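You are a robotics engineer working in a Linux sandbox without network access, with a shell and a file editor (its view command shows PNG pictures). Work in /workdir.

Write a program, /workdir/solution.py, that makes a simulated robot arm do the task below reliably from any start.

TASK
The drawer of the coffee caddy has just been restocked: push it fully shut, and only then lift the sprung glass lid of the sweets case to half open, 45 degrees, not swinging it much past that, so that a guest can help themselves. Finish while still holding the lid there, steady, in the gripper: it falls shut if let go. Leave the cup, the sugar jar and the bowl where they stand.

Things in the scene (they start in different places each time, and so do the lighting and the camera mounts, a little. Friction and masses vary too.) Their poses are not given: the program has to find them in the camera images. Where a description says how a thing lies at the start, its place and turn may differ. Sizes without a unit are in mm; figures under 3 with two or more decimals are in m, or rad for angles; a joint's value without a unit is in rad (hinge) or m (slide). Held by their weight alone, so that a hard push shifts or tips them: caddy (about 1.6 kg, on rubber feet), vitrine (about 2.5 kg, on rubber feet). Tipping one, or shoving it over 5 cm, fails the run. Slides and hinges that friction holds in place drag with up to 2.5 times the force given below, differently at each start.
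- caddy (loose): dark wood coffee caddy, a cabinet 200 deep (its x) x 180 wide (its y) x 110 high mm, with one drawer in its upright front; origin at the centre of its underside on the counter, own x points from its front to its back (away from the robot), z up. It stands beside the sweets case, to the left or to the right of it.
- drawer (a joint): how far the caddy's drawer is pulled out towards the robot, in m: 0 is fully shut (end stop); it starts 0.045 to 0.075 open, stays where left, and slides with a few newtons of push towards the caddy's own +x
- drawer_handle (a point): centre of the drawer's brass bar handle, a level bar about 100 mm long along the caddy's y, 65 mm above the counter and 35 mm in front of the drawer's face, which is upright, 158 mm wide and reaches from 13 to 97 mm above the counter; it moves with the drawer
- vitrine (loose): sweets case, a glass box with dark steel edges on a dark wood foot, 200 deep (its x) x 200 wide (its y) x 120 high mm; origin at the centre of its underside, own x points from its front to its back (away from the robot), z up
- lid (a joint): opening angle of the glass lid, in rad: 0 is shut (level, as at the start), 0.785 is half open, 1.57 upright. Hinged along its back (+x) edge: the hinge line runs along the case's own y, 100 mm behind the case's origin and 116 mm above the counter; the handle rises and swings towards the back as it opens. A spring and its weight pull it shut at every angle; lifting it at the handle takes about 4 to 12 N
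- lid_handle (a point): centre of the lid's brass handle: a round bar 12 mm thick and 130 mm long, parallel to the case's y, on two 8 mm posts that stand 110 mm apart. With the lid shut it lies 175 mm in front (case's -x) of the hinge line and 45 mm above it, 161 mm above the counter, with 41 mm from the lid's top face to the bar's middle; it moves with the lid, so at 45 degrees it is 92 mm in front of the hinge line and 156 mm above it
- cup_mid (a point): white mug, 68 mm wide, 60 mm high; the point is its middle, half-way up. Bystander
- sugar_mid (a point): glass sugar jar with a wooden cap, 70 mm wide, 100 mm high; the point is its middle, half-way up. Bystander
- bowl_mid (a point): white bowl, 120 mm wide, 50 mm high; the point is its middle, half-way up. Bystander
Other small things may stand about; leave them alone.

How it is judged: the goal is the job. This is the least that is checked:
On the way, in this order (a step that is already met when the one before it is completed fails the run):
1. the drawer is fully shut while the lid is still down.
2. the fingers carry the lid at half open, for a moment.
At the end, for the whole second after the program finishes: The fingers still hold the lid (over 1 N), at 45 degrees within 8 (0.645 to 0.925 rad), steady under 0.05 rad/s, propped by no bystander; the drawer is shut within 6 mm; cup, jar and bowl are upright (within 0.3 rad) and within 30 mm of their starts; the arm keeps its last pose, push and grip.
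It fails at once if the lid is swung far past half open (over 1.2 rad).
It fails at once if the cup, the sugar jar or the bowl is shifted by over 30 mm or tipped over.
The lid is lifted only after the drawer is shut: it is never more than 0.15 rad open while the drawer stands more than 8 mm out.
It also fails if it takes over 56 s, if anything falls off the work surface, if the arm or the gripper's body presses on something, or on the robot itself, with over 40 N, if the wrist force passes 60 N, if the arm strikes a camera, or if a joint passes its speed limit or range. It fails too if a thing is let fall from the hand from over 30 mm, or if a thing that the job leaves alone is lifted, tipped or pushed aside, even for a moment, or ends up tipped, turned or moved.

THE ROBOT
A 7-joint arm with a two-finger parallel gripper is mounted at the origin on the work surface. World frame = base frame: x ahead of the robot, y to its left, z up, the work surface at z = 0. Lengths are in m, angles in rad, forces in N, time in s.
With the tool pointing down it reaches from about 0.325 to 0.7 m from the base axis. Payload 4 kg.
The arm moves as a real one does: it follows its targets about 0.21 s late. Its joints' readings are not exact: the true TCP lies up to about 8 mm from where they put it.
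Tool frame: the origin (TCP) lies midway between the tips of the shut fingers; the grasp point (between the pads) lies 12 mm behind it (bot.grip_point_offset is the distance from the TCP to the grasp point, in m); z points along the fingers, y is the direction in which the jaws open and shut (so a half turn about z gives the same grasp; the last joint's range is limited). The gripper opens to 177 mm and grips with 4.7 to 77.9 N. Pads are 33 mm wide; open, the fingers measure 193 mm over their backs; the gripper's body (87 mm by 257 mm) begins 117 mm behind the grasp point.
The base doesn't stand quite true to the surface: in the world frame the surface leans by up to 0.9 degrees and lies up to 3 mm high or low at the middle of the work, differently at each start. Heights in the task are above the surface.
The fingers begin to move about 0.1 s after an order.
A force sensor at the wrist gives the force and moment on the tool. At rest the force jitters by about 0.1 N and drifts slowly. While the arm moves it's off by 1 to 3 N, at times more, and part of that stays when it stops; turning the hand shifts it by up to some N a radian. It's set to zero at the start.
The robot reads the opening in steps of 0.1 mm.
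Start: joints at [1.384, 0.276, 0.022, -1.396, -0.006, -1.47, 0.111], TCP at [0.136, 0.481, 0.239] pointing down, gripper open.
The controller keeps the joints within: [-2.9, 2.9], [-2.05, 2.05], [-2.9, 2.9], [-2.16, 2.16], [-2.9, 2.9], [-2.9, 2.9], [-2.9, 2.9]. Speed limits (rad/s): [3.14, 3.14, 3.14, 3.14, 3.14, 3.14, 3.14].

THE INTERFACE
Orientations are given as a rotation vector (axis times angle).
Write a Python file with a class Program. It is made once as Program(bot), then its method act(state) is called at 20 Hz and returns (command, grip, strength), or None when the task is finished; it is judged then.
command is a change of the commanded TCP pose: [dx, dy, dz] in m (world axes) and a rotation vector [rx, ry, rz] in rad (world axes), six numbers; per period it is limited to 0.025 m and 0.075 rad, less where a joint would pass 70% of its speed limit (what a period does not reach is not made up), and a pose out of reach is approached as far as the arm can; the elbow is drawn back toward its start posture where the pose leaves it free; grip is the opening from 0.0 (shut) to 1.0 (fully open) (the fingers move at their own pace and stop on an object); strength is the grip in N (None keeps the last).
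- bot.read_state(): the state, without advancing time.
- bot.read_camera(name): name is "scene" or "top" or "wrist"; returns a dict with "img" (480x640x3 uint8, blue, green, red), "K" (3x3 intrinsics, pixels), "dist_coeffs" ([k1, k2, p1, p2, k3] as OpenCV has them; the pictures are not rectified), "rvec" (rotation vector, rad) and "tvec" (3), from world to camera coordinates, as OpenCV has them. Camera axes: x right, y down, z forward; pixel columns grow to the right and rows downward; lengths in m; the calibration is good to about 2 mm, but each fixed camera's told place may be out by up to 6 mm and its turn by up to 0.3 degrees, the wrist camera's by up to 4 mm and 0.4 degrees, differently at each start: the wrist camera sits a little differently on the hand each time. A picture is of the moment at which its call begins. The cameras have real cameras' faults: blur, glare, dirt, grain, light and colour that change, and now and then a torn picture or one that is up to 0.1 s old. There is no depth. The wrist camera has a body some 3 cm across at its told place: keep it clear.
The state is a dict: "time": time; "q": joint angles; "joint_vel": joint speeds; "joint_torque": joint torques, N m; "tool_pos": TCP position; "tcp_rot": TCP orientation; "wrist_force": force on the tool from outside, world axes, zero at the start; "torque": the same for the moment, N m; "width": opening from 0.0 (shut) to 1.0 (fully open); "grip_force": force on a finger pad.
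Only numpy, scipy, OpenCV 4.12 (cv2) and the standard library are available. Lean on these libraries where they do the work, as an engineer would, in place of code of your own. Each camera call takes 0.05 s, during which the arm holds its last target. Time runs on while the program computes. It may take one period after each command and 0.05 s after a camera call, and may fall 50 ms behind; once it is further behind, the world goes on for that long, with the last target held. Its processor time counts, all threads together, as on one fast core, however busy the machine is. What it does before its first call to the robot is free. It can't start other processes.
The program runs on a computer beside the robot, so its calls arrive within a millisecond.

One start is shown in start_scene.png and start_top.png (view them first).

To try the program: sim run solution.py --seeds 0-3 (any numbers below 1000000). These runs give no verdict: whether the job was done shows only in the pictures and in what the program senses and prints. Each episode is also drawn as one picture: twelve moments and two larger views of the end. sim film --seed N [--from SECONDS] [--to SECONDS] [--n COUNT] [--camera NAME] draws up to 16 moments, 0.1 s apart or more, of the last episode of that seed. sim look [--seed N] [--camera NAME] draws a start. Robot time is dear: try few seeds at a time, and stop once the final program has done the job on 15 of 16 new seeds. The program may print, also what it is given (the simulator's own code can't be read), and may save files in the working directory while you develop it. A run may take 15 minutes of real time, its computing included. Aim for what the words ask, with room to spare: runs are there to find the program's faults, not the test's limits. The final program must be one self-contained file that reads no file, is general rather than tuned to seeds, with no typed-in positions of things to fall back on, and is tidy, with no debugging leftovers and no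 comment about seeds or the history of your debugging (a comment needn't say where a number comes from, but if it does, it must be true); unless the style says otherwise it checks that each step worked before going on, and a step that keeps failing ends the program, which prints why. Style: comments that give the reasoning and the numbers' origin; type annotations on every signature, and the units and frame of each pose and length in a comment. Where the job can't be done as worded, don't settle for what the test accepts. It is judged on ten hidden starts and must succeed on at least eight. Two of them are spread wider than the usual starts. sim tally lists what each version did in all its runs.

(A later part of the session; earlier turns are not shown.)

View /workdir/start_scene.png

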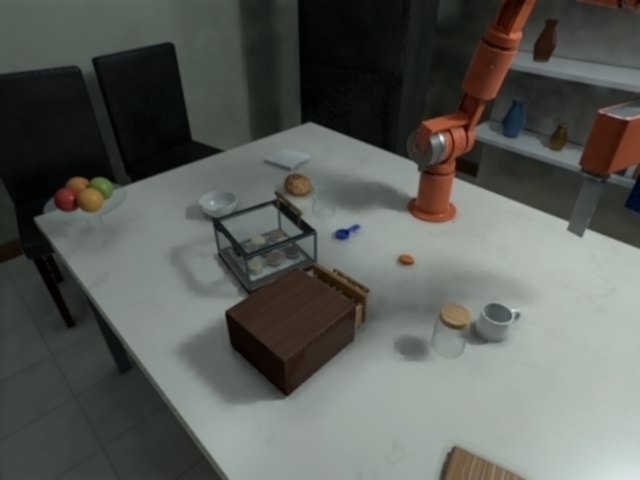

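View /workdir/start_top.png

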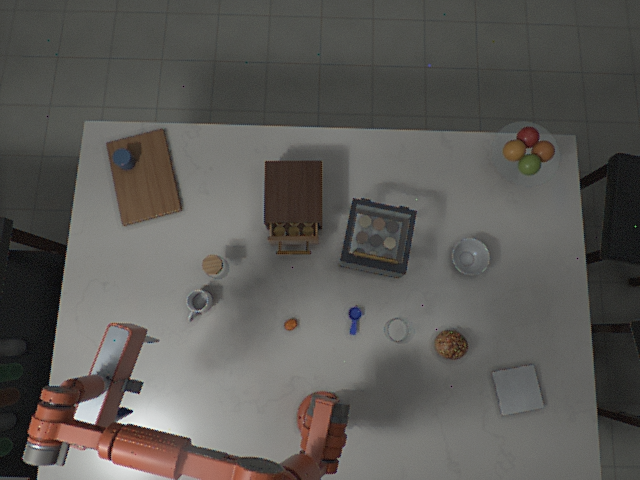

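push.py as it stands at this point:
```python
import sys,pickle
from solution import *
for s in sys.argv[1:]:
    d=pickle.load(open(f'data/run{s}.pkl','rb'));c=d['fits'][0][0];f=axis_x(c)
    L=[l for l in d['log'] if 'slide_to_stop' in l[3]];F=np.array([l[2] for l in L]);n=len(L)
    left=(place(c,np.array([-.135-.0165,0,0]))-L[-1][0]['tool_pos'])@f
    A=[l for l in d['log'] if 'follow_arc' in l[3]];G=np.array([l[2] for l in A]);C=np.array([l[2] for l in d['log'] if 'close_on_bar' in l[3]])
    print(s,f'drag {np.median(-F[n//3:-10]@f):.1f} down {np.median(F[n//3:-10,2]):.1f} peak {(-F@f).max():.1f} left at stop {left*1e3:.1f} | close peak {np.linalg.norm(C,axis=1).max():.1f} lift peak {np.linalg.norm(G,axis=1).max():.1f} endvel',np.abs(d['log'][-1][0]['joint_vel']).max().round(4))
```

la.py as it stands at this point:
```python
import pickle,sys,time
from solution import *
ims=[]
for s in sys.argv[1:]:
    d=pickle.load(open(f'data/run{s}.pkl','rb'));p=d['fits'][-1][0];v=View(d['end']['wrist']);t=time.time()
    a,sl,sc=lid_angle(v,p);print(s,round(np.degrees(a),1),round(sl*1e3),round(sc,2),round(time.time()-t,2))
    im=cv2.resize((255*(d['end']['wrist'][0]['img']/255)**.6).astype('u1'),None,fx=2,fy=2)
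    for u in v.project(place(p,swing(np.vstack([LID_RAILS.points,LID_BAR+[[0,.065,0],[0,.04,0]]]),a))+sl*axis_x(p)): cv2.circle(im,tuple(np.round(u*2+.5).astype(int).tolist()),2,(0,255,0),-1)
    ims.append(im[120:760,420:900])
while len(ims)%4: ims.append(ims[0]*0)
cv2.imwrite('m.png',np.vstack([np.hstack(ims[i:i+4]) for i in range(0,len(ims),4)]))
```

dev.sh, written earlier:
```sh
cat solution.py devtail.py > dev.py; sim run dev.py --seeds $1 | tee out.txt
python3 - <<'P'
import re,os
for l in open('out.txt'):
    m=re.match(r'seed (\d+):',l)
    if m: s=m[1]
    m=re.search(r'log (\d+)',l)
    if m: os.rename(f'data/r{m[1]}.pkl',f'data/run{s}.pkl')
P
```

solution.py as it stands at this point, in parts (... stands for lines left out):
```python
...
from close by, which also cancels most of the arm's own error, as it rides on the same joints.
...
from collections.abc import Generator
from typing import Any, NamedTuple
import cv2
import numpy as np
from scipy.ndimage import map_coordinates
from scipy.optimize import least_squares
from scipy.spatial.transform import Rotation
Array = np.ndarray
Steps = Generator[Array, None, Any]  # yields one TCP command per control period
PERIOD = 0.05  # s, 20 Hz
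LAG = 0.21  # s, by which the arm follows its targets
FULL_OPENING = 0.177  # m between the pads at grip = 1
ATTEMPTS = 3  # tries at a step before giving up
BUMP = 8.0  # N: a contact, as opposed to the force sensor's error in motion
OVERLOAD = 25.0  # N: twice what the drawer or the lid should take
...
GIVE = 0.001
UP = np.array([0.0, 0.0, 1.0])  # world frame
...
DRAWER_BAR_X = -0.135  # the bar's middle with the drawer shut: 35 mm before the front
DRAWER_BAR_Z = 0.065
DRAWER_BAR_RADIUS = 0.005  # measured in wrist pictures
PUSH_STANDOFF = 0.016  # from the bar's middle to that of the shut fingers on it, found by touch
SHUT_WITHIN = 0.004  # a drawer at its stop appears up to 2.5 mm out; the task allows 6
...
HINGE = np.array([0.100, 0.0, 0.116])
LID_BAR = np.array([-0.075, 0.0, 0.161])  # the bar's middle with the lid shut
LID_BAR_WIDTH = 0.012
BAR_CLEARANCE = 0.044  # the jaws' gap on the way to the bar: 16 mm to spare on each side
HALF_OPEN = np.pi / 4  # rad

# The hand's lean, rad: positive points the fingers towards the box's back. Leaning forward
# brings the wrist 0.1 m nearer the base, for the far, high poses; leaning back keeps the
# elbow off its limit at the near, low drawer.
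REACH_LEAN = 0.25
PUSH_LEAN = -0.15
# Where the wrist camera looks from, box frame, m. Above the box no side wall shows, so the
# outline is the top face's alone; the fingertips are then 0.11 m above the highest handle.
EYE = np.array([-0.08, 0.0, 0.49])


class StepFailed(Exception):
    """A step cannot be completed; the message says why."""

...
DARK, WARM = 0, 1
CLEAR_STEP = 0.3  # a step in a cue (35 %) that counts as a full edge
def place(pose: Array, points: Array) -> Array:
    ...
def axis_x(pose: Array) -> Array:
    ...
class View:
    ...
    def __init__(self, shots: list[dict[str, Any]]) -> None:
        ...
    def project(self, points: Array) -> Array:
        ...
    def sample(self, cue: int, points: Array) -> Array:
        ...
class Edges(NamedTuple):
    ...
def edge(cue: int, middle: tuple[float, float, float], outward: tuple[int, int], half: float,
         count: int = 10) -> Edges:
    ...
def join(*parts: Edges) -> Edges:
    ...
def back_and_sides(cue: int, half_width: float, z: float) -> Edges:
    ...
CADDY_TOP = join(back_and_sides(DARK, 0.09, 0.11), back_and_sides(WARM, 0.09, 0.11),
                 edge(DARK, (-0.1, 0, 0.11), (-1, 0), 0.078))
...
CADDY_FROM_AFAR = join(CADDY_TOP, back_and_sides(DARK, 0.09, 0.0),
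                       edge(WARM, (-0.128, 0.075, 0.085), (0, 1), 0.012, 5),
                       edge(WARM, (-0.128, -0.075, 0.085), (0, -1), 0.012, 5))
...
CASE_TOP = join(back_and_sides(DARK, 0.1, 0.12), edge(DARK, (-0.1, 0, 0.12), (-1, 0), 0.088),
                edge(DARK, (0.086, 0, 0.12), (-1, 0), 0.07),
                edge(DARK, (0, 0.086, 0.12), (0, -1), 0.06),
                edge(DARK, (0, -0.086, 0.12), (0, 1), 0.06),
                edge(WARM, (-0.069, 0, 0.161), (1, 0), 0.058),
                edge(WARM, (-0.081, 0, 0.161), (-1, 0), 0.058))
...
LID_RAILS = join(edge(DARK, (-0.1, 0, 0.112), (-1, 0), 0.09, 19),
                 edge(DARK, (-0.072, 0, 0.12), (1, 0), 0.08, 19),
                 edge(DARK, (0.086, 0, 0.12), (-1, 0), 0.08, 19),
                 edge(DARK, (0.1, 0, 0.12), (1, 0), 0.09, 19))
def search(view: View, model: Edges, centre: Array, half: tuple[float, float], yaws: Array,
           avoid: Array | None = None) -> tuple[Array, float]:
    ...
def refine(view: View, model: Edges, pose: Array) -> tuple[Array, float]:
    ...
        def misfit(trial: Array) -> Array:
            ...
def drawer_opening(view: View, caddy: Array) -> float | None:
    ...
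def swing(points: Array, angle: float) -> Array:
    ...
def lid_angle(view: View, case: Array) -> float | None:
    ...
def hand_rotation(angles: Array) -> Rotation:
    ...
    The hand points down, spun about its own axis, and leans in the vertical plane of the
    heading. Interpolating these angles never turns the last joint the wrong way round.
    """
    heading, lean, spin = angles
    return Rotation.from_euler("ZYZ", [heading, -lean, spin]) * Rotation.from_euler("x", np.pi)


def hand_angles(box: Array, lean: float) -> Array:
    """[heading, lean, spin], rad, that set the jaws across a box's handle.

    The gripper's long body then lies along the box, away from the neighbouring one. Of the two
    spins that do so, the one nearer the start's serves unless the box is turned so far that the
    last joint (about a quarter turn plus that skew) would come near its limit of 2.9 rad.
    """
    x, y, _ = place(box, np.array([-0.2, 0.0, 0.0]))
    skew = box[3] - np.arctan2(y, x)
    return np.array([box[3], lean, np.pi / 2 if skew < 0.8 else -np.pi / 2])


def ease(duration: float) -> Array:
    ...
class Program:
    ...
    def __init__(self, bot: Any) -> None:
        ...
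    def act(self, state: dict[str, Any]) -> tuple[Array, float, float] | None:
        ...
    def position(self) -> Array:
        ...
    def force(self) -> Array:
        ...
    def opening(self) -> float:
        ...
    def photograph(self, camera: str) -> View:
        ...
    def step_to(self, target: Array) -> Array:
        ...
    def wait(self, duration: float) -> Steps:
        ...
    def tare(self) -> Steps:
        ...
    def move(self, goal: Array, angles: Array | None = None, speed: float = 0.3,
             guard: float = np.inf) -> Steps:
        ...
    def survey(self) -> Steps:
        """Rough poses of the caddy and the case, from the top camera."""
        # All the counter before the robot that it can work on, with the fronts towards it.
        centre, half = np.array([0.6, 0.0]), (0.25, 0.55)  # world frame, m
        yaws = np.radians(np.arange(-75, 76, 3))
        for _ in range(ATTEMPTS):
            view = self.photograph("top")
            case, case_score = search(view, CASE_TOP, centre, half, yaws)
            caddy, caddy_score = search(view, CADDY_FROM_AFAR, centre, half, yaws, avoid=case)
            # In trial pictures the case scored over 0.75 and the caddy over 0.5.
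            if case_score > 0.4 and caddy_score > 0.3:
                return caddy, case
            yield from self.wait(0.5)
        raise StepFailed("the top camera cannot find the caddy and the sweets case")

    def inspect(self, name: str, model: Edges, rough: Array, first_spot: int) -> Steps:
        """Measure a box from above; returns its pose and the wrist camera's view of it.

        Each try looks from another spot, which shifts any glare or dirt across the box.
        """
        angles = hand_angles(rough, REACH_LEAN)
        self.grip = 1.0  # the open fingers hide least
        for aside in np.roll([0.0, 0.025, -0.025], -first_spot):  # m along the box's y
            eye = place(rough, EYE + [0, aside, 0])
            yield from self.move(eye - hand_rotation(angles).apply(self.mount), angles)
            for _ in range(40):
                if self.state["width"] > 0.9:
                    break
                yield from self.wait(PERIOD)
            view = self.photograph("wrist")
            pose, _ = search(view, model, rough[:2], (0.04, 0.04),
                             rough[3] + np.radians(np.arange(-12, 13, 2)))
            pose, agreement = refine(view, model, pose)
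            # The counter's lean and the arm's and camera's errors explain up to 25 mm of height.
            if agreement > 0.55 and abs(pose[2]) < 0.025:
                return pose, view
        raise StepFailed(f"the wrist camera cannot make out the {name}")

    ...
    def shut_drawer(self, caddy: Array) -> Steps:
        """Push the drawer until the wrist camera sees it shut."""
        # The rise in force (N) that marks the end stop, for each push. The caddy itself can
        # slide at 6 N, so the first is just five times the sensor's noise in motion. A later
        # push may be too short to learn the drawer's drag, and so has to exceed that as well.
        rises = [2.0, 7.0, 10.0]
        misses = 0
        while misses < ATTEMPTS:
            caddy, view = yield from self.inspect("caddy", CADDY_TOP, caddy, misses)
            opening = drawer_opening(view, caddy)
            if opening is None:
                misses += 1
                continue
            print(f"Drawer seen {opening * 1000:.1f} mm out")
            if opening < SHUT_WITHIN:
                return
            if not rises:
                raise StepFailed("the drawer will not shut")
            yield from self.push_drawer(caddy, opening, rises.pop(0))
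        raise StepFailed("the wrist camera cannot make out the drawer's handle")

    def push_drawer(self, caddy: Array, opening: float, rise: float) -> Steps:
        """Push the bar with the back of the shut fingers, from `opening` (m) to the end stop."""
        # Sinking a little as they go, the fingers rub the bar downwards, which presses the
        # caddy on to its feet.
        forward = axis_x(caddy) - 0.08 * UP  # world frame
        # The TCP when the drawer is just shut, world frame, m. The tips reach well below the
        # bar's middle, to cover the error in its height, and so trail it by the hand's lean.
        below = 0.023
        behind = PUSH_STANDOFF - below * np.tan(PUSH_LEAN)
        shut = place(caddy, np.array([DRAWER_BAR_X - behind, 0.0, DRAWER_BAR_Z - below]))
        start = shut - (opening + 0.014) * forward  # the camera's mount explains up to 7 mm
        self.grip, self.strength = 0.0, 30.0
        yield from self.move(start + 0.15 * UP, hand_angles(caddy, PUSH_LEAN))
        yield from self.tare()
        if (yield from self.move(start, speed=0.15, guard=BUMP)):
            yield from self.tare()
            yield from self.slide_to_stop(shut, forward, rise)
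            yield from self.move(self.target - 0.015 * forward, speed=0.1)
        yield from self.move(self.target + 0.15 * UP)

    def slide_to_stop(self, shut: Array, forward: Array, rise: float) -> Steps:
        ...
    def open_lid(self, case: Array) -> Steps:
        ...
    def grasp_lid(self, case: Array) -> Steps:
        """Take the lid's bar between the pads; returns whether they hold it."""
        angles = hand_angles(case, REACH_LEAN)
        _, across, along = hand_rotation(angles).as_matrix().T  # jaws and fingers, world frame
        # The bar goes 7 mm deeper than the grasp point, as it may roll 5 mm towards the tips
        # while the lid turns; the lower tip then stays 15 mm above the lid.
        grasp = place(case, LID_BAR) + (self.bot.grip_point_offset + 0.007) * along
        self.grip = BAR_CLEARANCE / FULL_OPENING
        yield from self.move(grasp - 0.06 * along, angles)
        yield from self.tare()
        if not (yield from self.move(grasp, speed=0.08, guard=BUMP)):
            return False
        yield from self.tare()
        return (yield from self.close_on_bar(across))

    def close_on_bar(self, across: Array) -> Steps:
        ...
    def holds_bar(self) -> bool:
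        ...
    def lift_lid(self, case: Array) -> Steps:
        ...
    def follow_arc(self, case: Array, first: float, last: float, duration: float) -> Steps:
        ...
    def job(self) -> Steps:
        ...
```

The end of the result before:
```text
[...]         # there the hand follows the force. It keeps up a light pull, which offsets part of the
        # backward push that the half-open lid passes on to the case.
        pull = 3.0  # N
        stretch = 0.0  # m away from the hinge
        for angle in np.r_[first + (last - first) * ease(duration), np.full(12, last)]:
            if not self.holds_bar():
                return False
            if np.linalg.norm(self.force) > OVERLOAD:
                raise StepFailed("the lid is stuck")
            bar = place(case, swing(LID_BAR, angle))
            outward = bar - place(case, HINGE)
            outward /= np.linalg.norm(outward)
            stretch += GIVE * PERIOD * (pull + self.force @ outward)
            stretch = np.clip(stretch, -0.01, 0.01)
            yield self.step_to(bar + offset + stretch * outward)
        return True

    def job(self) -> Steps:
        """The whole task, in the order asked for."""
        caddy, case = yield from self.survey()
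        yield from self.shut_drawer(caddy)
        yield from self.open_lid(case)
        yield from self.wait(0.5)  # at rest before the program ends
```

```bash
cd /workdir; python3 - <<'E'
s=open('solution.py').read()
def rep(a,b):
    global s
    assert a in s,a
    s=s.replace(a,b)
rep('''def hand_angles(box: Array, lean: float) -> Array:
    """[heading, lean, spin], rad, that set the jaws across a box's handle.''','''def hand_spin(box: Array) -> float:
    """The hand's spin, rad, that sets the jaws across the handle of a box at a given pose.''')
rep("return np.array([box[3], lean, np.pi / 2 if skew < 0.8 else -np.pi / 2])","return np.pi / 2 if skew < 0.8 else -np.pi / 2")
rep("angles = hand_angles(rough, REACH_LEAN)","angles = np.array([rough[3], REACH_LEAN, hand_spin(rough)])")
rep("hand_angles(caddy, PUSH_LEAN))","np.array([caddy[3], PUSH_LEAN, self.angles[2]]))")
rep("angles = hand_angles(case, REACH_LEAN)","angles = np.array([case[3], REACH_LEAN, self.angles[2]])  # as the hand was for the look")
rep("the case scored over 0.75 and the caddy over 0.5.","the case scored at least 0.74 and the caddy 0.49.")
rep("the fingertips are then 0.11 m above the highest handle.","the fingertips are then some 80 mm above the lid's handle.")
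rep('''        misses = 0
''','''        pushes = misses = 0
''')
rep('''            if opening is None:
                misses += 1''','''            # The drawer starts at least 45 mm out: far less, before any push, is a misreading.
            if opening is None or (pushes == 0 and opening < 0.025):
                misses += 1''')
rep("if not rises:","if pushes == len(rises):")
rep("rises.pop(0))\n","rises[pushes])\n            pushes += 1\n")
rep("rises = [2.0, 7.0, 10.0]","rises = (2.0, 7.0, 10.0)")
rep("for _ in range(40):\n","for _ in range(40):  # up to 2 s for the fingers to open\n")
open('solution.py','w').write(s)
E
awk 'length>100' solution.py; S="1000 1001 1002 1003 1004 1005 1006 1007"; bash dev.sh 1000-1007 | grep -v -e printed -e drawn -e ' log '; python3 ev.py $S; python3 push.py $S; python3 la.py $S
```

View /workdir/e.png

```text
seed 1000: ran (35.68 s, 0.62 s of it while the program computed)
  peaks (forces smoothed over 0.04 s; joint_speed as a share of its limit): {'wrist_N': 10.25, 'joint_speed': 0.32}
      fit [ 0.5725 -0.2898 -0.0037 -0.4743] 0.96
    Drawer seen 72.5 mm out
      fit [ 0.5719 -0.2896 -0.0046 -0.4741] 1.0
    Drawer seen 0.8 mm out
      fit [ 0.6583  0.1029 -0.0089 -0.1595] 0.88
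    Lid seen 44.5 degrees open
seed 1001: ran (33.21 s, 0.71 s of it while the program computed)
  peaks (forces smoothed over 0.04 s; joint_speed as a share of its limit): {'wrist_N': 10.85, 'joint_speed': 0.26}
      fit [ 0.5906  0.2107 -0.0093  0.0894] 0.93
    Drawer seen 53.0 mm out
      fit [ 0.5909  0.2108 -0.0092  0.0895] 0.97
    Drawer seen 1.5 mm out
      fit [ 0.6046 -0.2619 -0.0135 -0.632 ] 0.93
    Lid seen 45.5 degrees open
seed 1002: ran (34.44 s, 0.69 s of it while the program computed)
  peaks (forces smoothed over 0.04 s; joint_speed as a share of its limit): {'wrist_N': 10.67, 'joint_speed': 0.32}
      fit [ 0.6379 -0.1996 -0.0044 -0.1944] 0.93
    Drawer seen 59.3 mm out
      fit [ 0.638  -0.1997 -0.0042 -0.1962] 1.0
    Drawer seen 1.0 mm out
      fit [ 0.5831  0.0671 -0.0049 -0.5059] 0.9
    Lid seen 45.2 degrees open
seed 1003: ran (33.36 s, 0.66 s of it while the program computed)
  peaks (forces smoothed over 0.04 s; joint_speed as a share of its limit): {'wrist_N': 9.94, 'joint_speed': 0.29}
      fit [ 0.6261  0.2327 -0.008   0.3637] 0.93
    Drawer seen 68.5 mm out
      fit [ 0.6262  0.2332 -0.0075  0.3621] 0.96
    Drawer seen 1.0 mm out
      fit [ 0.5797 -0.0448 -0.0089 -0.0939] 0.91
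    Lid seen 45.8 degrees open
seed 1004: ran (33.94 s, 0.64 s of it while the program computed)
  peaks (forces smoothed over 0.04 s; joint_speed as a share of its limit): {'wrist_N': 11.87, 'joint_speed': 0.34}
      fit [ 0.677   0.1686 -0.0042  0.2981] 0.9
    Drawer seen 71.5 mm out
      fit [ 0.6766  0.1691 -0.004   0.299 ] 1.0
    Drawer seen 0.8 mm out
      fit [ 0.6477 -0.1197 -0.0055  0.2674] 0.89
    Lid seen 44.0 degrees open
seed 1005: ran (32.92 s, 0.57 s of it while the program computed)
  peaks (forces smoothed over 0.04 s; joint_speed as a share of its limit): {'wrist_N': 11.71, 'joint_speed': 0.31}
      fit [ 0.6     0.211  -0.0037  0.3673] 0.89
    Drawer seen 56.0 mm out
      fit [ 0.6006  0.2109 -0.0045  0.3652] 0.93
    Drawer seen 0.5 mm out
      fit [ 0.5566 -0.0399 -0.0071  0.1839] 0.93
    Lid seen 46.0 degrees open
seed 1006: ran (35.25 s, 0.6 s of it while the program computed)
  peaks (forces smoothed over 0.04 s; joint_speed as a share of its limit): {'wrist_N': 10.02, 'joint_speed': 0.28}
      fit [ 0.6246 -0.2325 -0.0116 -0.4527] 0.87
    Drawer seen 61.5 mm out
      fit [ 0.6246 -0.2315 -0.0118 -0.4508] 1.0
    Drawer seen 1.0 mm out
      fit [ 0.5676  0.2315 -0.0059  0.1805] 0.87
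    Lid seen 45.0 degrees open
seed 1007: ran (33.48 s, 0.53 s of it while the program computed)
  peaks (forces smoothed over 0.04 s; joint_speed as a share of its limit): {'wrist_N': 9.27, 'joint_speed': 0.29}
      fit [ 0.6473 -0.1091 -0.0104  0.0052] 0.97
    Drawer seen 48.5 mm out
      fit [ 0.6472 -0.1091 -0.0101  0.0049] 0.99
    Drawer seen 1.5 mm out
      fit [ 0.5626  0.1173 -0.0101 -0.0322] 0.87
    Lid seen 45.2 degrees open
8 run
1000 lid 43.7 deg; case moved -0.1,-2.9 mm 0.6 deg; caddy moved 0.6 mm; end F [-5.3  2.  -4.2] |q|max [1.38 0.53 0.66 1.84 0.21 1.51 1.72] q4 min 1.09
1001 lid 44.3 deg; case moved -1.0,-2.9 mm -1.1 deg; caddy moved 0.3 mm; end F [-4.4  4.6 -3.3] |q|max [1.39 0.51 0.21 1.82 0.11 1.48 1.4 ] q4 min 1.15
1002 lid 45.2 deg; case moved 2.7,-1.5 mm 0.8 deg; caddy moved 0.1 mm; end F [-5.5  1.6 -2.8] |q|max [1.39 0.58 0.49 1.76 0.24 1.53 1.79] q4 min 0.98
1003 lid 45.8 deg; case moved -0.2,0.3 mm 0.2 deg; caddy moved 0.4 mm; end F [-7.1 -0.6 -3.3] |q|max [1.39 0.58 0.14 1.85 0.05 1.53 1.61] q4 min 1.07
1004 lid 44.5 deg; case moved -3.3,-6.3 mm 0.1 deg; caddy moved 0.7 mm; end F [-4.7 -2.1 -4.3] |q|max [1.38 0.63 0.17 1.69 0.12 1.57 2.11] q4 min 0.94
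1005 lid 45.8 deg; case moved -4.1,-4.2 mm 0.2 deg; caddy moved 0.6 mm; end F [-6.1  0.2 -4.3] |q|max [1.39 0.52 0.19 1.88 0.12 1.5  1.95] q4 min 1.19
1006 lid 46.4 deg; case moved -3.3,-2.7 mm 0.1 deg; caddy moved 1.0 mm; end F [-5.7 -2.7 -4. ] |q|max [1.38 0.58 0.54 1.79 0.16 1.51 1.63] q4 min 1.04
1007 lid 43.3 deg; case moved -2.9,-2.7 mm 0.0 deg; caddy moved 0.1 mm; end F [-6.5  3.  -2.9] |q|max [1.38 0.57 0.43 1.88 0.18 1.5  1.88] q4 min 1.03
1000 drag 3.4 down 4.7 peak 6.3 left at stop 1.3 | close peak 2.9 lift peak 10.7 endvel 0.0025
1001 drag 3.6 down 6.1 peak 5.7 left at stop 4.7 | close peak 5.6 lift peak 11.1 endvel 0.0035
1002 drag 3.1 down 4.4 peak 5.9 left at stop 2.1 | close peak 3.6 lift peak 9.1 endvel 0.0046
1003 drag 3.2 down 5.5 peak 5.7 left at stop 1.3 | close peak 5.5 lift peak 10.3 endvel 0.0042
1004 drag 3.9 down 6.2 peak 6.9 left at stop 2.3 | close peak 0.9 lift peak 9.2 endvel 0.0015
1005 drag 3.6 down 5.0 peak 6.4 left at stop 0.9 | close peak 3.9 lift peak 12.2 endvel 0.0031
1006 drag 3.1 down 3.7 peak 6.2 left at stop 3.0 | close peak 6.3 lift peak 10.4 endvel 0.003
1007 drag 2.4 down 3.7 peak 5.1 left at stop 2.3 | close peak 6.1 lift peak 10.2 endvel 0.0036
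Traceback (most recent call last):
  File "/workdir/la.py", line 6, in <module>
    a,sl,sc=lid_angle(v,p);print(s,round(np.degrees(a),1),round(sl*1e3),round(sc,2),round(time.time()-t,2))
    ^^^^^^^
TypeError: cannot unpack non-iterable float object
```

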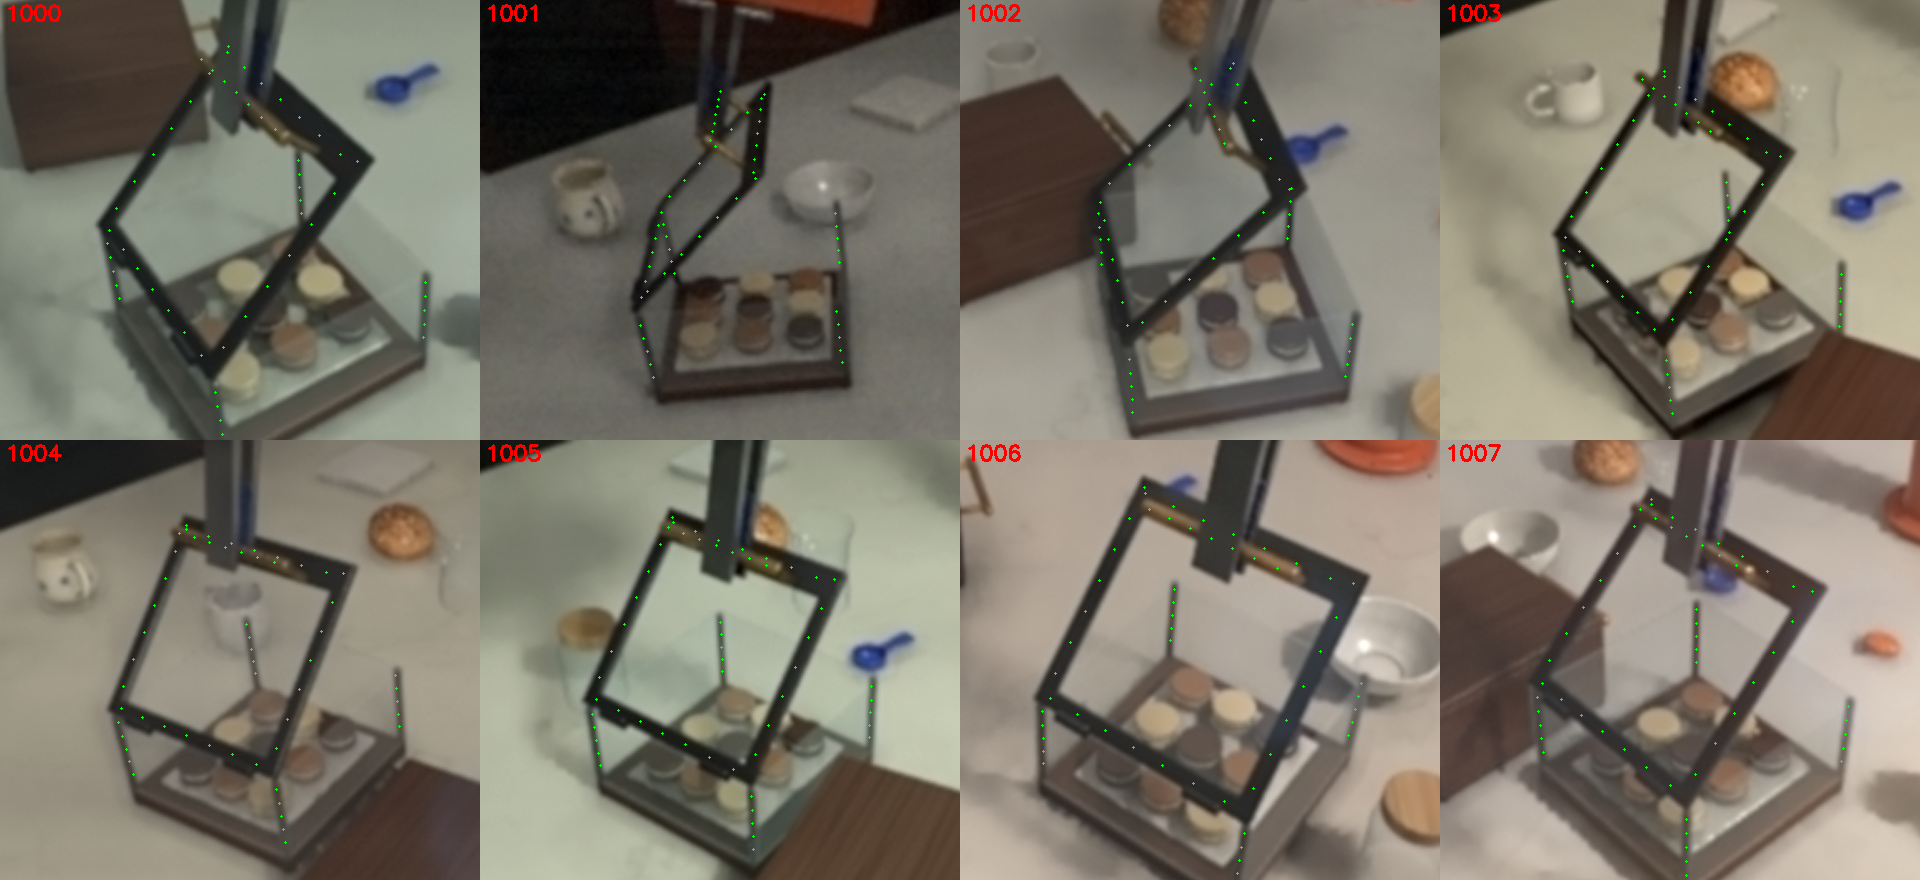

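```bash
cd /workdir; python3 - <<'E'
import pickle,numpy as np,cv2
ims=[]
for s in range(1000,1008):
    d=pickle.load(open(f'data/run{s}.pkl','rb'))
    a,b=[np.median([k['img'] for k in x],0).mean(2)[110:400,130:560] for x in(d['shots'][0][2],d['end']['top'])]
    a,b=[np.clip(x/np.median(x)*160,0,255).astype('u1') for x in(a,b)];ims.append(cv2.resize(np.dstack([b,b,a]),None,fx=1.15,fy=1.15))
cv2.imwrite('m.png',np.vstack([np.hstack(ims[:4]),np.hstack(ims[4:])]))
E
sim run solution.py --seeds 2000-2007 | tee out2.txt | grep -v printed
```

View /workdir/m.png

```text
seed 2000: ran (33.0 s, 0.6 s of it while the program computed)
  peaks (forces smoothed over 0.04 s; joint_speed as a share of its limit): {'wrist_N': 9.66, 'joint_speed': 0.45}
    Drawer seen 49.0 mm out
    Drawer seen 1.3 mm out
    Lid seen 44.8 degrees open
seed 2001: ran (34.34 s, 0.64 s of it while the program computed)
  peaks (forces smoothed over 0.04 s; joint_speed as a share of its limit): {'wrist_N': 9.9, 'joint_speed': 0.29}
    Drawer seen 66.3 mm out
    Drawer seen 2.0 mm out
    Lid seen 45.8 degrees open
seed 2002: ran (33.35 s, 0.55 s of it while the program computed)
  peaks (forces smoothed over 0.04 s; joint_speed as a share of its limit): {'wrist_N': 11.57, 'joint_speed': 0.31}
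    Drawer seen 58.8 mm out
    Drawer seen 1.8 mm out
    Lid seen 45.2 degrees open
seed 2003: ran (33.48 s, 0.68 s of it while the program computed)
  peaks (forces smoothed over 0.04 s; joint_speed as a share of its limit): {'wrist_N': 8.74, 'joint_speed': 0.3}
    Drawer seen 68.8 mm out
    Drawer seen 1.5 mm out
    Lid seen 43.2 degrees open
seed 2004: ran (35.47 s, 0.57 s of it while the program computed)
  peaks (forces smoothed over 0.04 s; joint_speed as a share of its limit): {'wrist_N': 8.85, 'joint_speed': 0.36}
    Drawer seen 61.8 mm out
    Drawer seen 1.8 mm out
    Lid seen 45.8 degrees open
seed 2005: ran (32.62 s, 0.53 s of it while the program computed)
  peaks (forces smoothed over 0.04 s; joint_speed as a share of its limit): {'wrist_N': 10.18, 'joint_speed': 0.28}
    Drawer seen 56.5 mm out
    Drawer seen 0.0 mm out
    Lid seen 44.0 degrees open
seed 2006: ran (44.41 s, 0.56 s of it while the program computed)
  peaks (forces smoothed over 0.04 s; joint_speed as a share of its limit): {'wrist_N': 9.49, 'joint_speed': 0.26}
    Drawer seen 56.5 mm out
    Drawer seen 6.0 mm out
    Drawer seen 0.5 mm out
    Lid seen 45.0 degrees open
seed 2007: ran (32.82 s, 0.57 s of it while the program computed)
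  peaks (forces smoothed over 0.04 s; joint_speed as a share of its limit): {'wrist_N': 9.89, 'joint_speed': 0.29}
    Drawer seen 53.5 mm out
    Drawer seen 1.0 mm out
    Lid seen 43.8 degrees open
seed 2000 drawn, picture: /workdir/pics/film_47_2000.png
seed 2001 drawn, picture: /workdir/pics/film_47_2001.png
seed 2002 drawn, picture: /workdir/pics/film_47_2002.png
seed 2003 drawn, picture: /workdir/pics/film_47_2003.png
seed 2004 drawn, picture: /workdir/pics/film_47_2004.png
seed 2005 drawn, picture: /workdir/pics/film_47_2005.png
seed 2006 drawn, picture: /workdir/pics/film_47_2006.png
seed 2007 drawn, picture: /workdir/pics/film_47_2007.png
8 run
```

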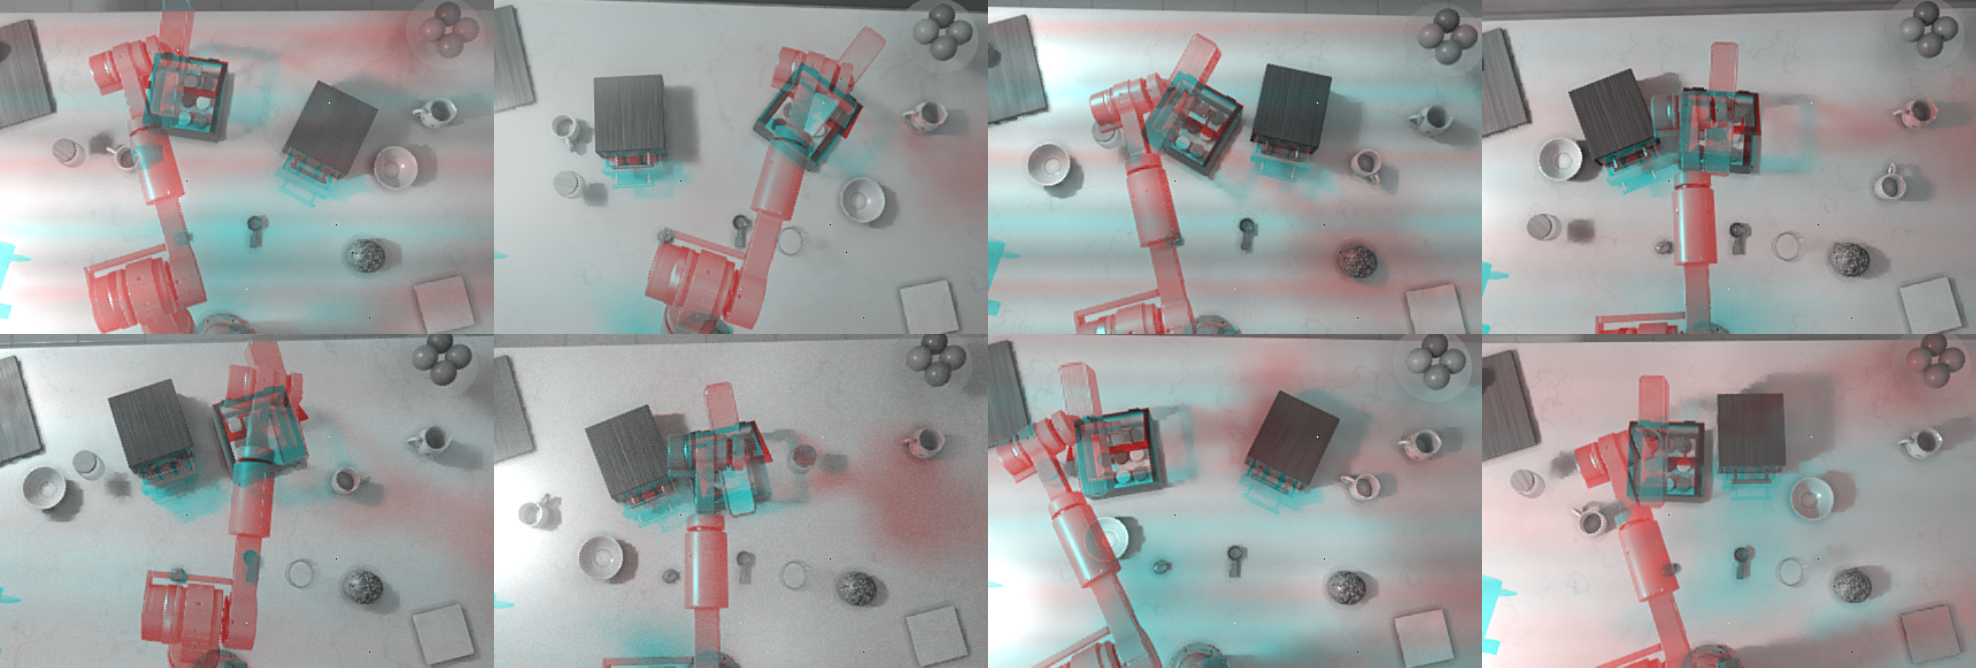

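```bash
cd /workdir; python3 - <<'E'
import cv2,numpy as np
R=[]
for s in range(2000,2008):
    f=cv2.imread(f'pics/film_47_{s}.png')
    R.append(np.hstack([np.vstack([f[:225,:300],f[450:675,900:]]),f[675:,150:450],f[675:,700:1130]]))
cv2.imwrite('m.png',np.vstack([np.hstack(R[i:i+2]) for i in range(0,8,2)]))
E
sim tally | tail -20; grep -n -i -e seed -e debug solution.py
```

View /workdir/m.png

View /workdir/pics/film_47_2006.png

```text
version 1, cap.py: 16 runs, on seeds 0-15; peak wrist force 1 N, highest fall 0 mm, largest shift of a thing to be left alone 0 mm
version 2, survey.py: 1 runs, on seeds 0; peak wrist force 1 N, highest fall 0 mm, largest shift of a thing to be left alone 0 mm
version 3, dev.py: 1 runs, on seeds 0; peak wrist force 1 N, highest fall 0 mm, largest shift of a thing to be left alone 0 mm
version 4, dev.py: 1 runs, on seeds 0; peak wrist force 10 N, highest fall 0 mm, largest shift of a thing to be left alone 0 mm
version 5, dev.py: 4 runs, on seeds 1,3,11,14; peak wrist force 11 N, highest fall 0 mm, largest shift of a thing to be left alone 0 mm
version 6, dev.py: 4 runs, on seeds 2,9,11,13; peak wrist force 18 N, highest fall 0 mm, largest shift of a thing to be left alone 0 mm
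version 7, dev.py: 4 runs, on seeds 2,9,11,13; peak wrist force 13 N, highest fall 0 mm, largest shift of a thing to be left alone 0 mm
version 8, dev.py: 8 runs, on seeds 1000-1007; peak wrist force 12 N, highest fall 0 mm, largest shift of a thing to be left alone 0 mm
version 9, solution.py as it stands: 8 runs, on seeds 2000-2007; peak wrist force 12 N, highest fall 0 mm, largest shift of a thing to be left alone 0 mm
```

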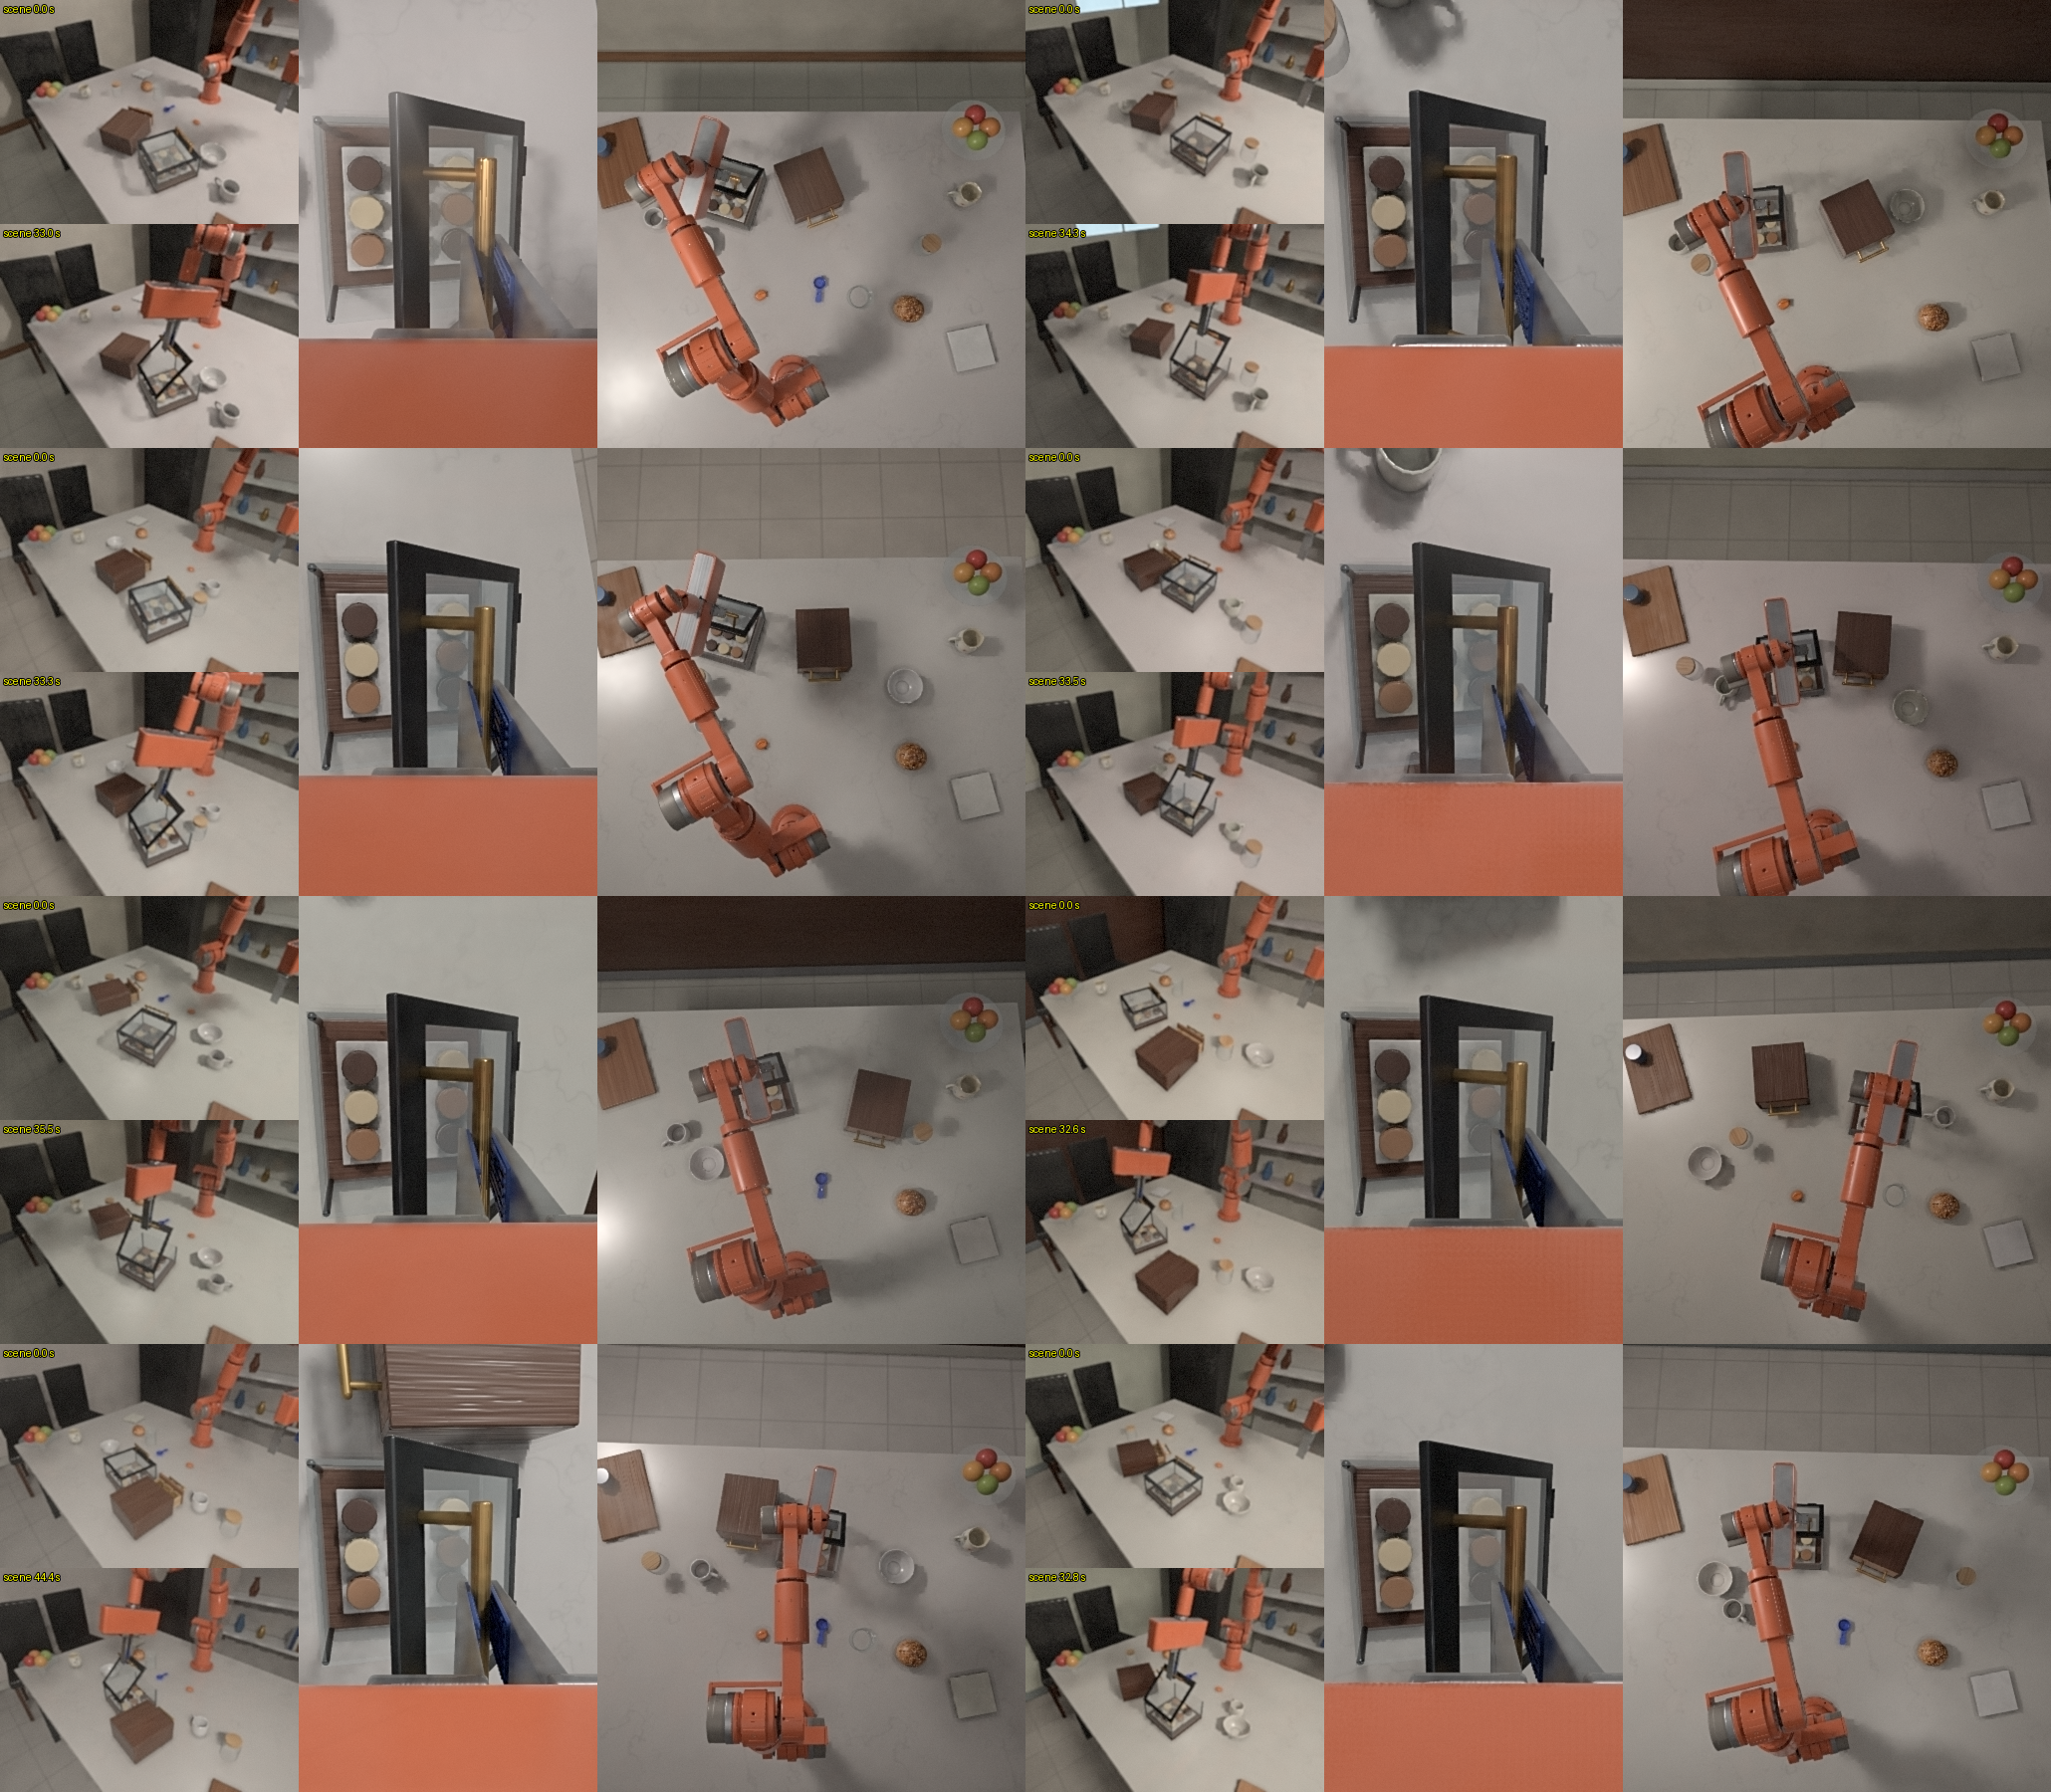

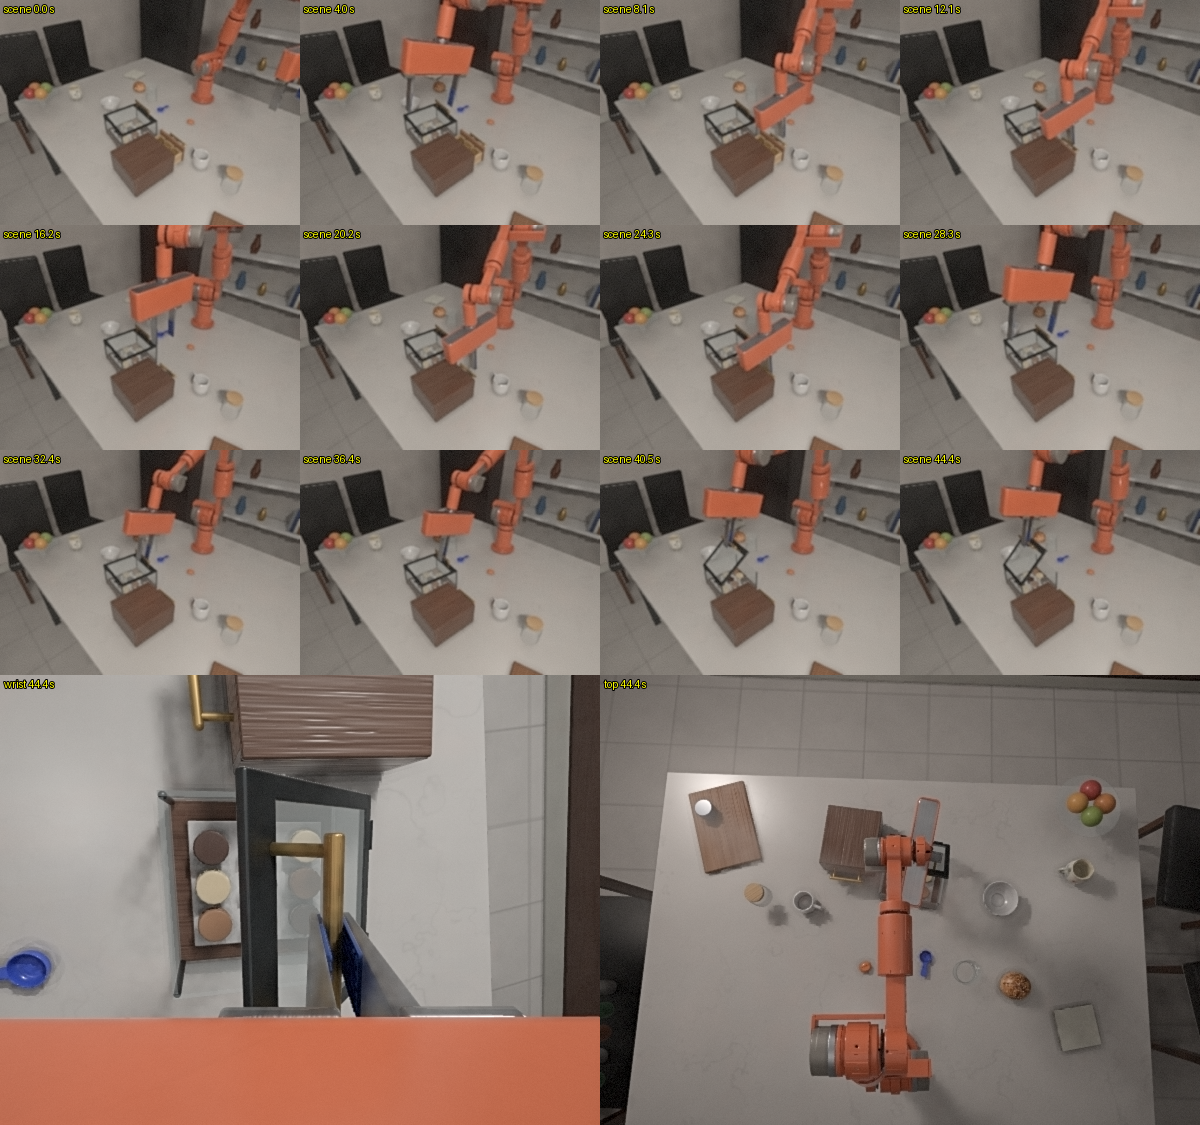

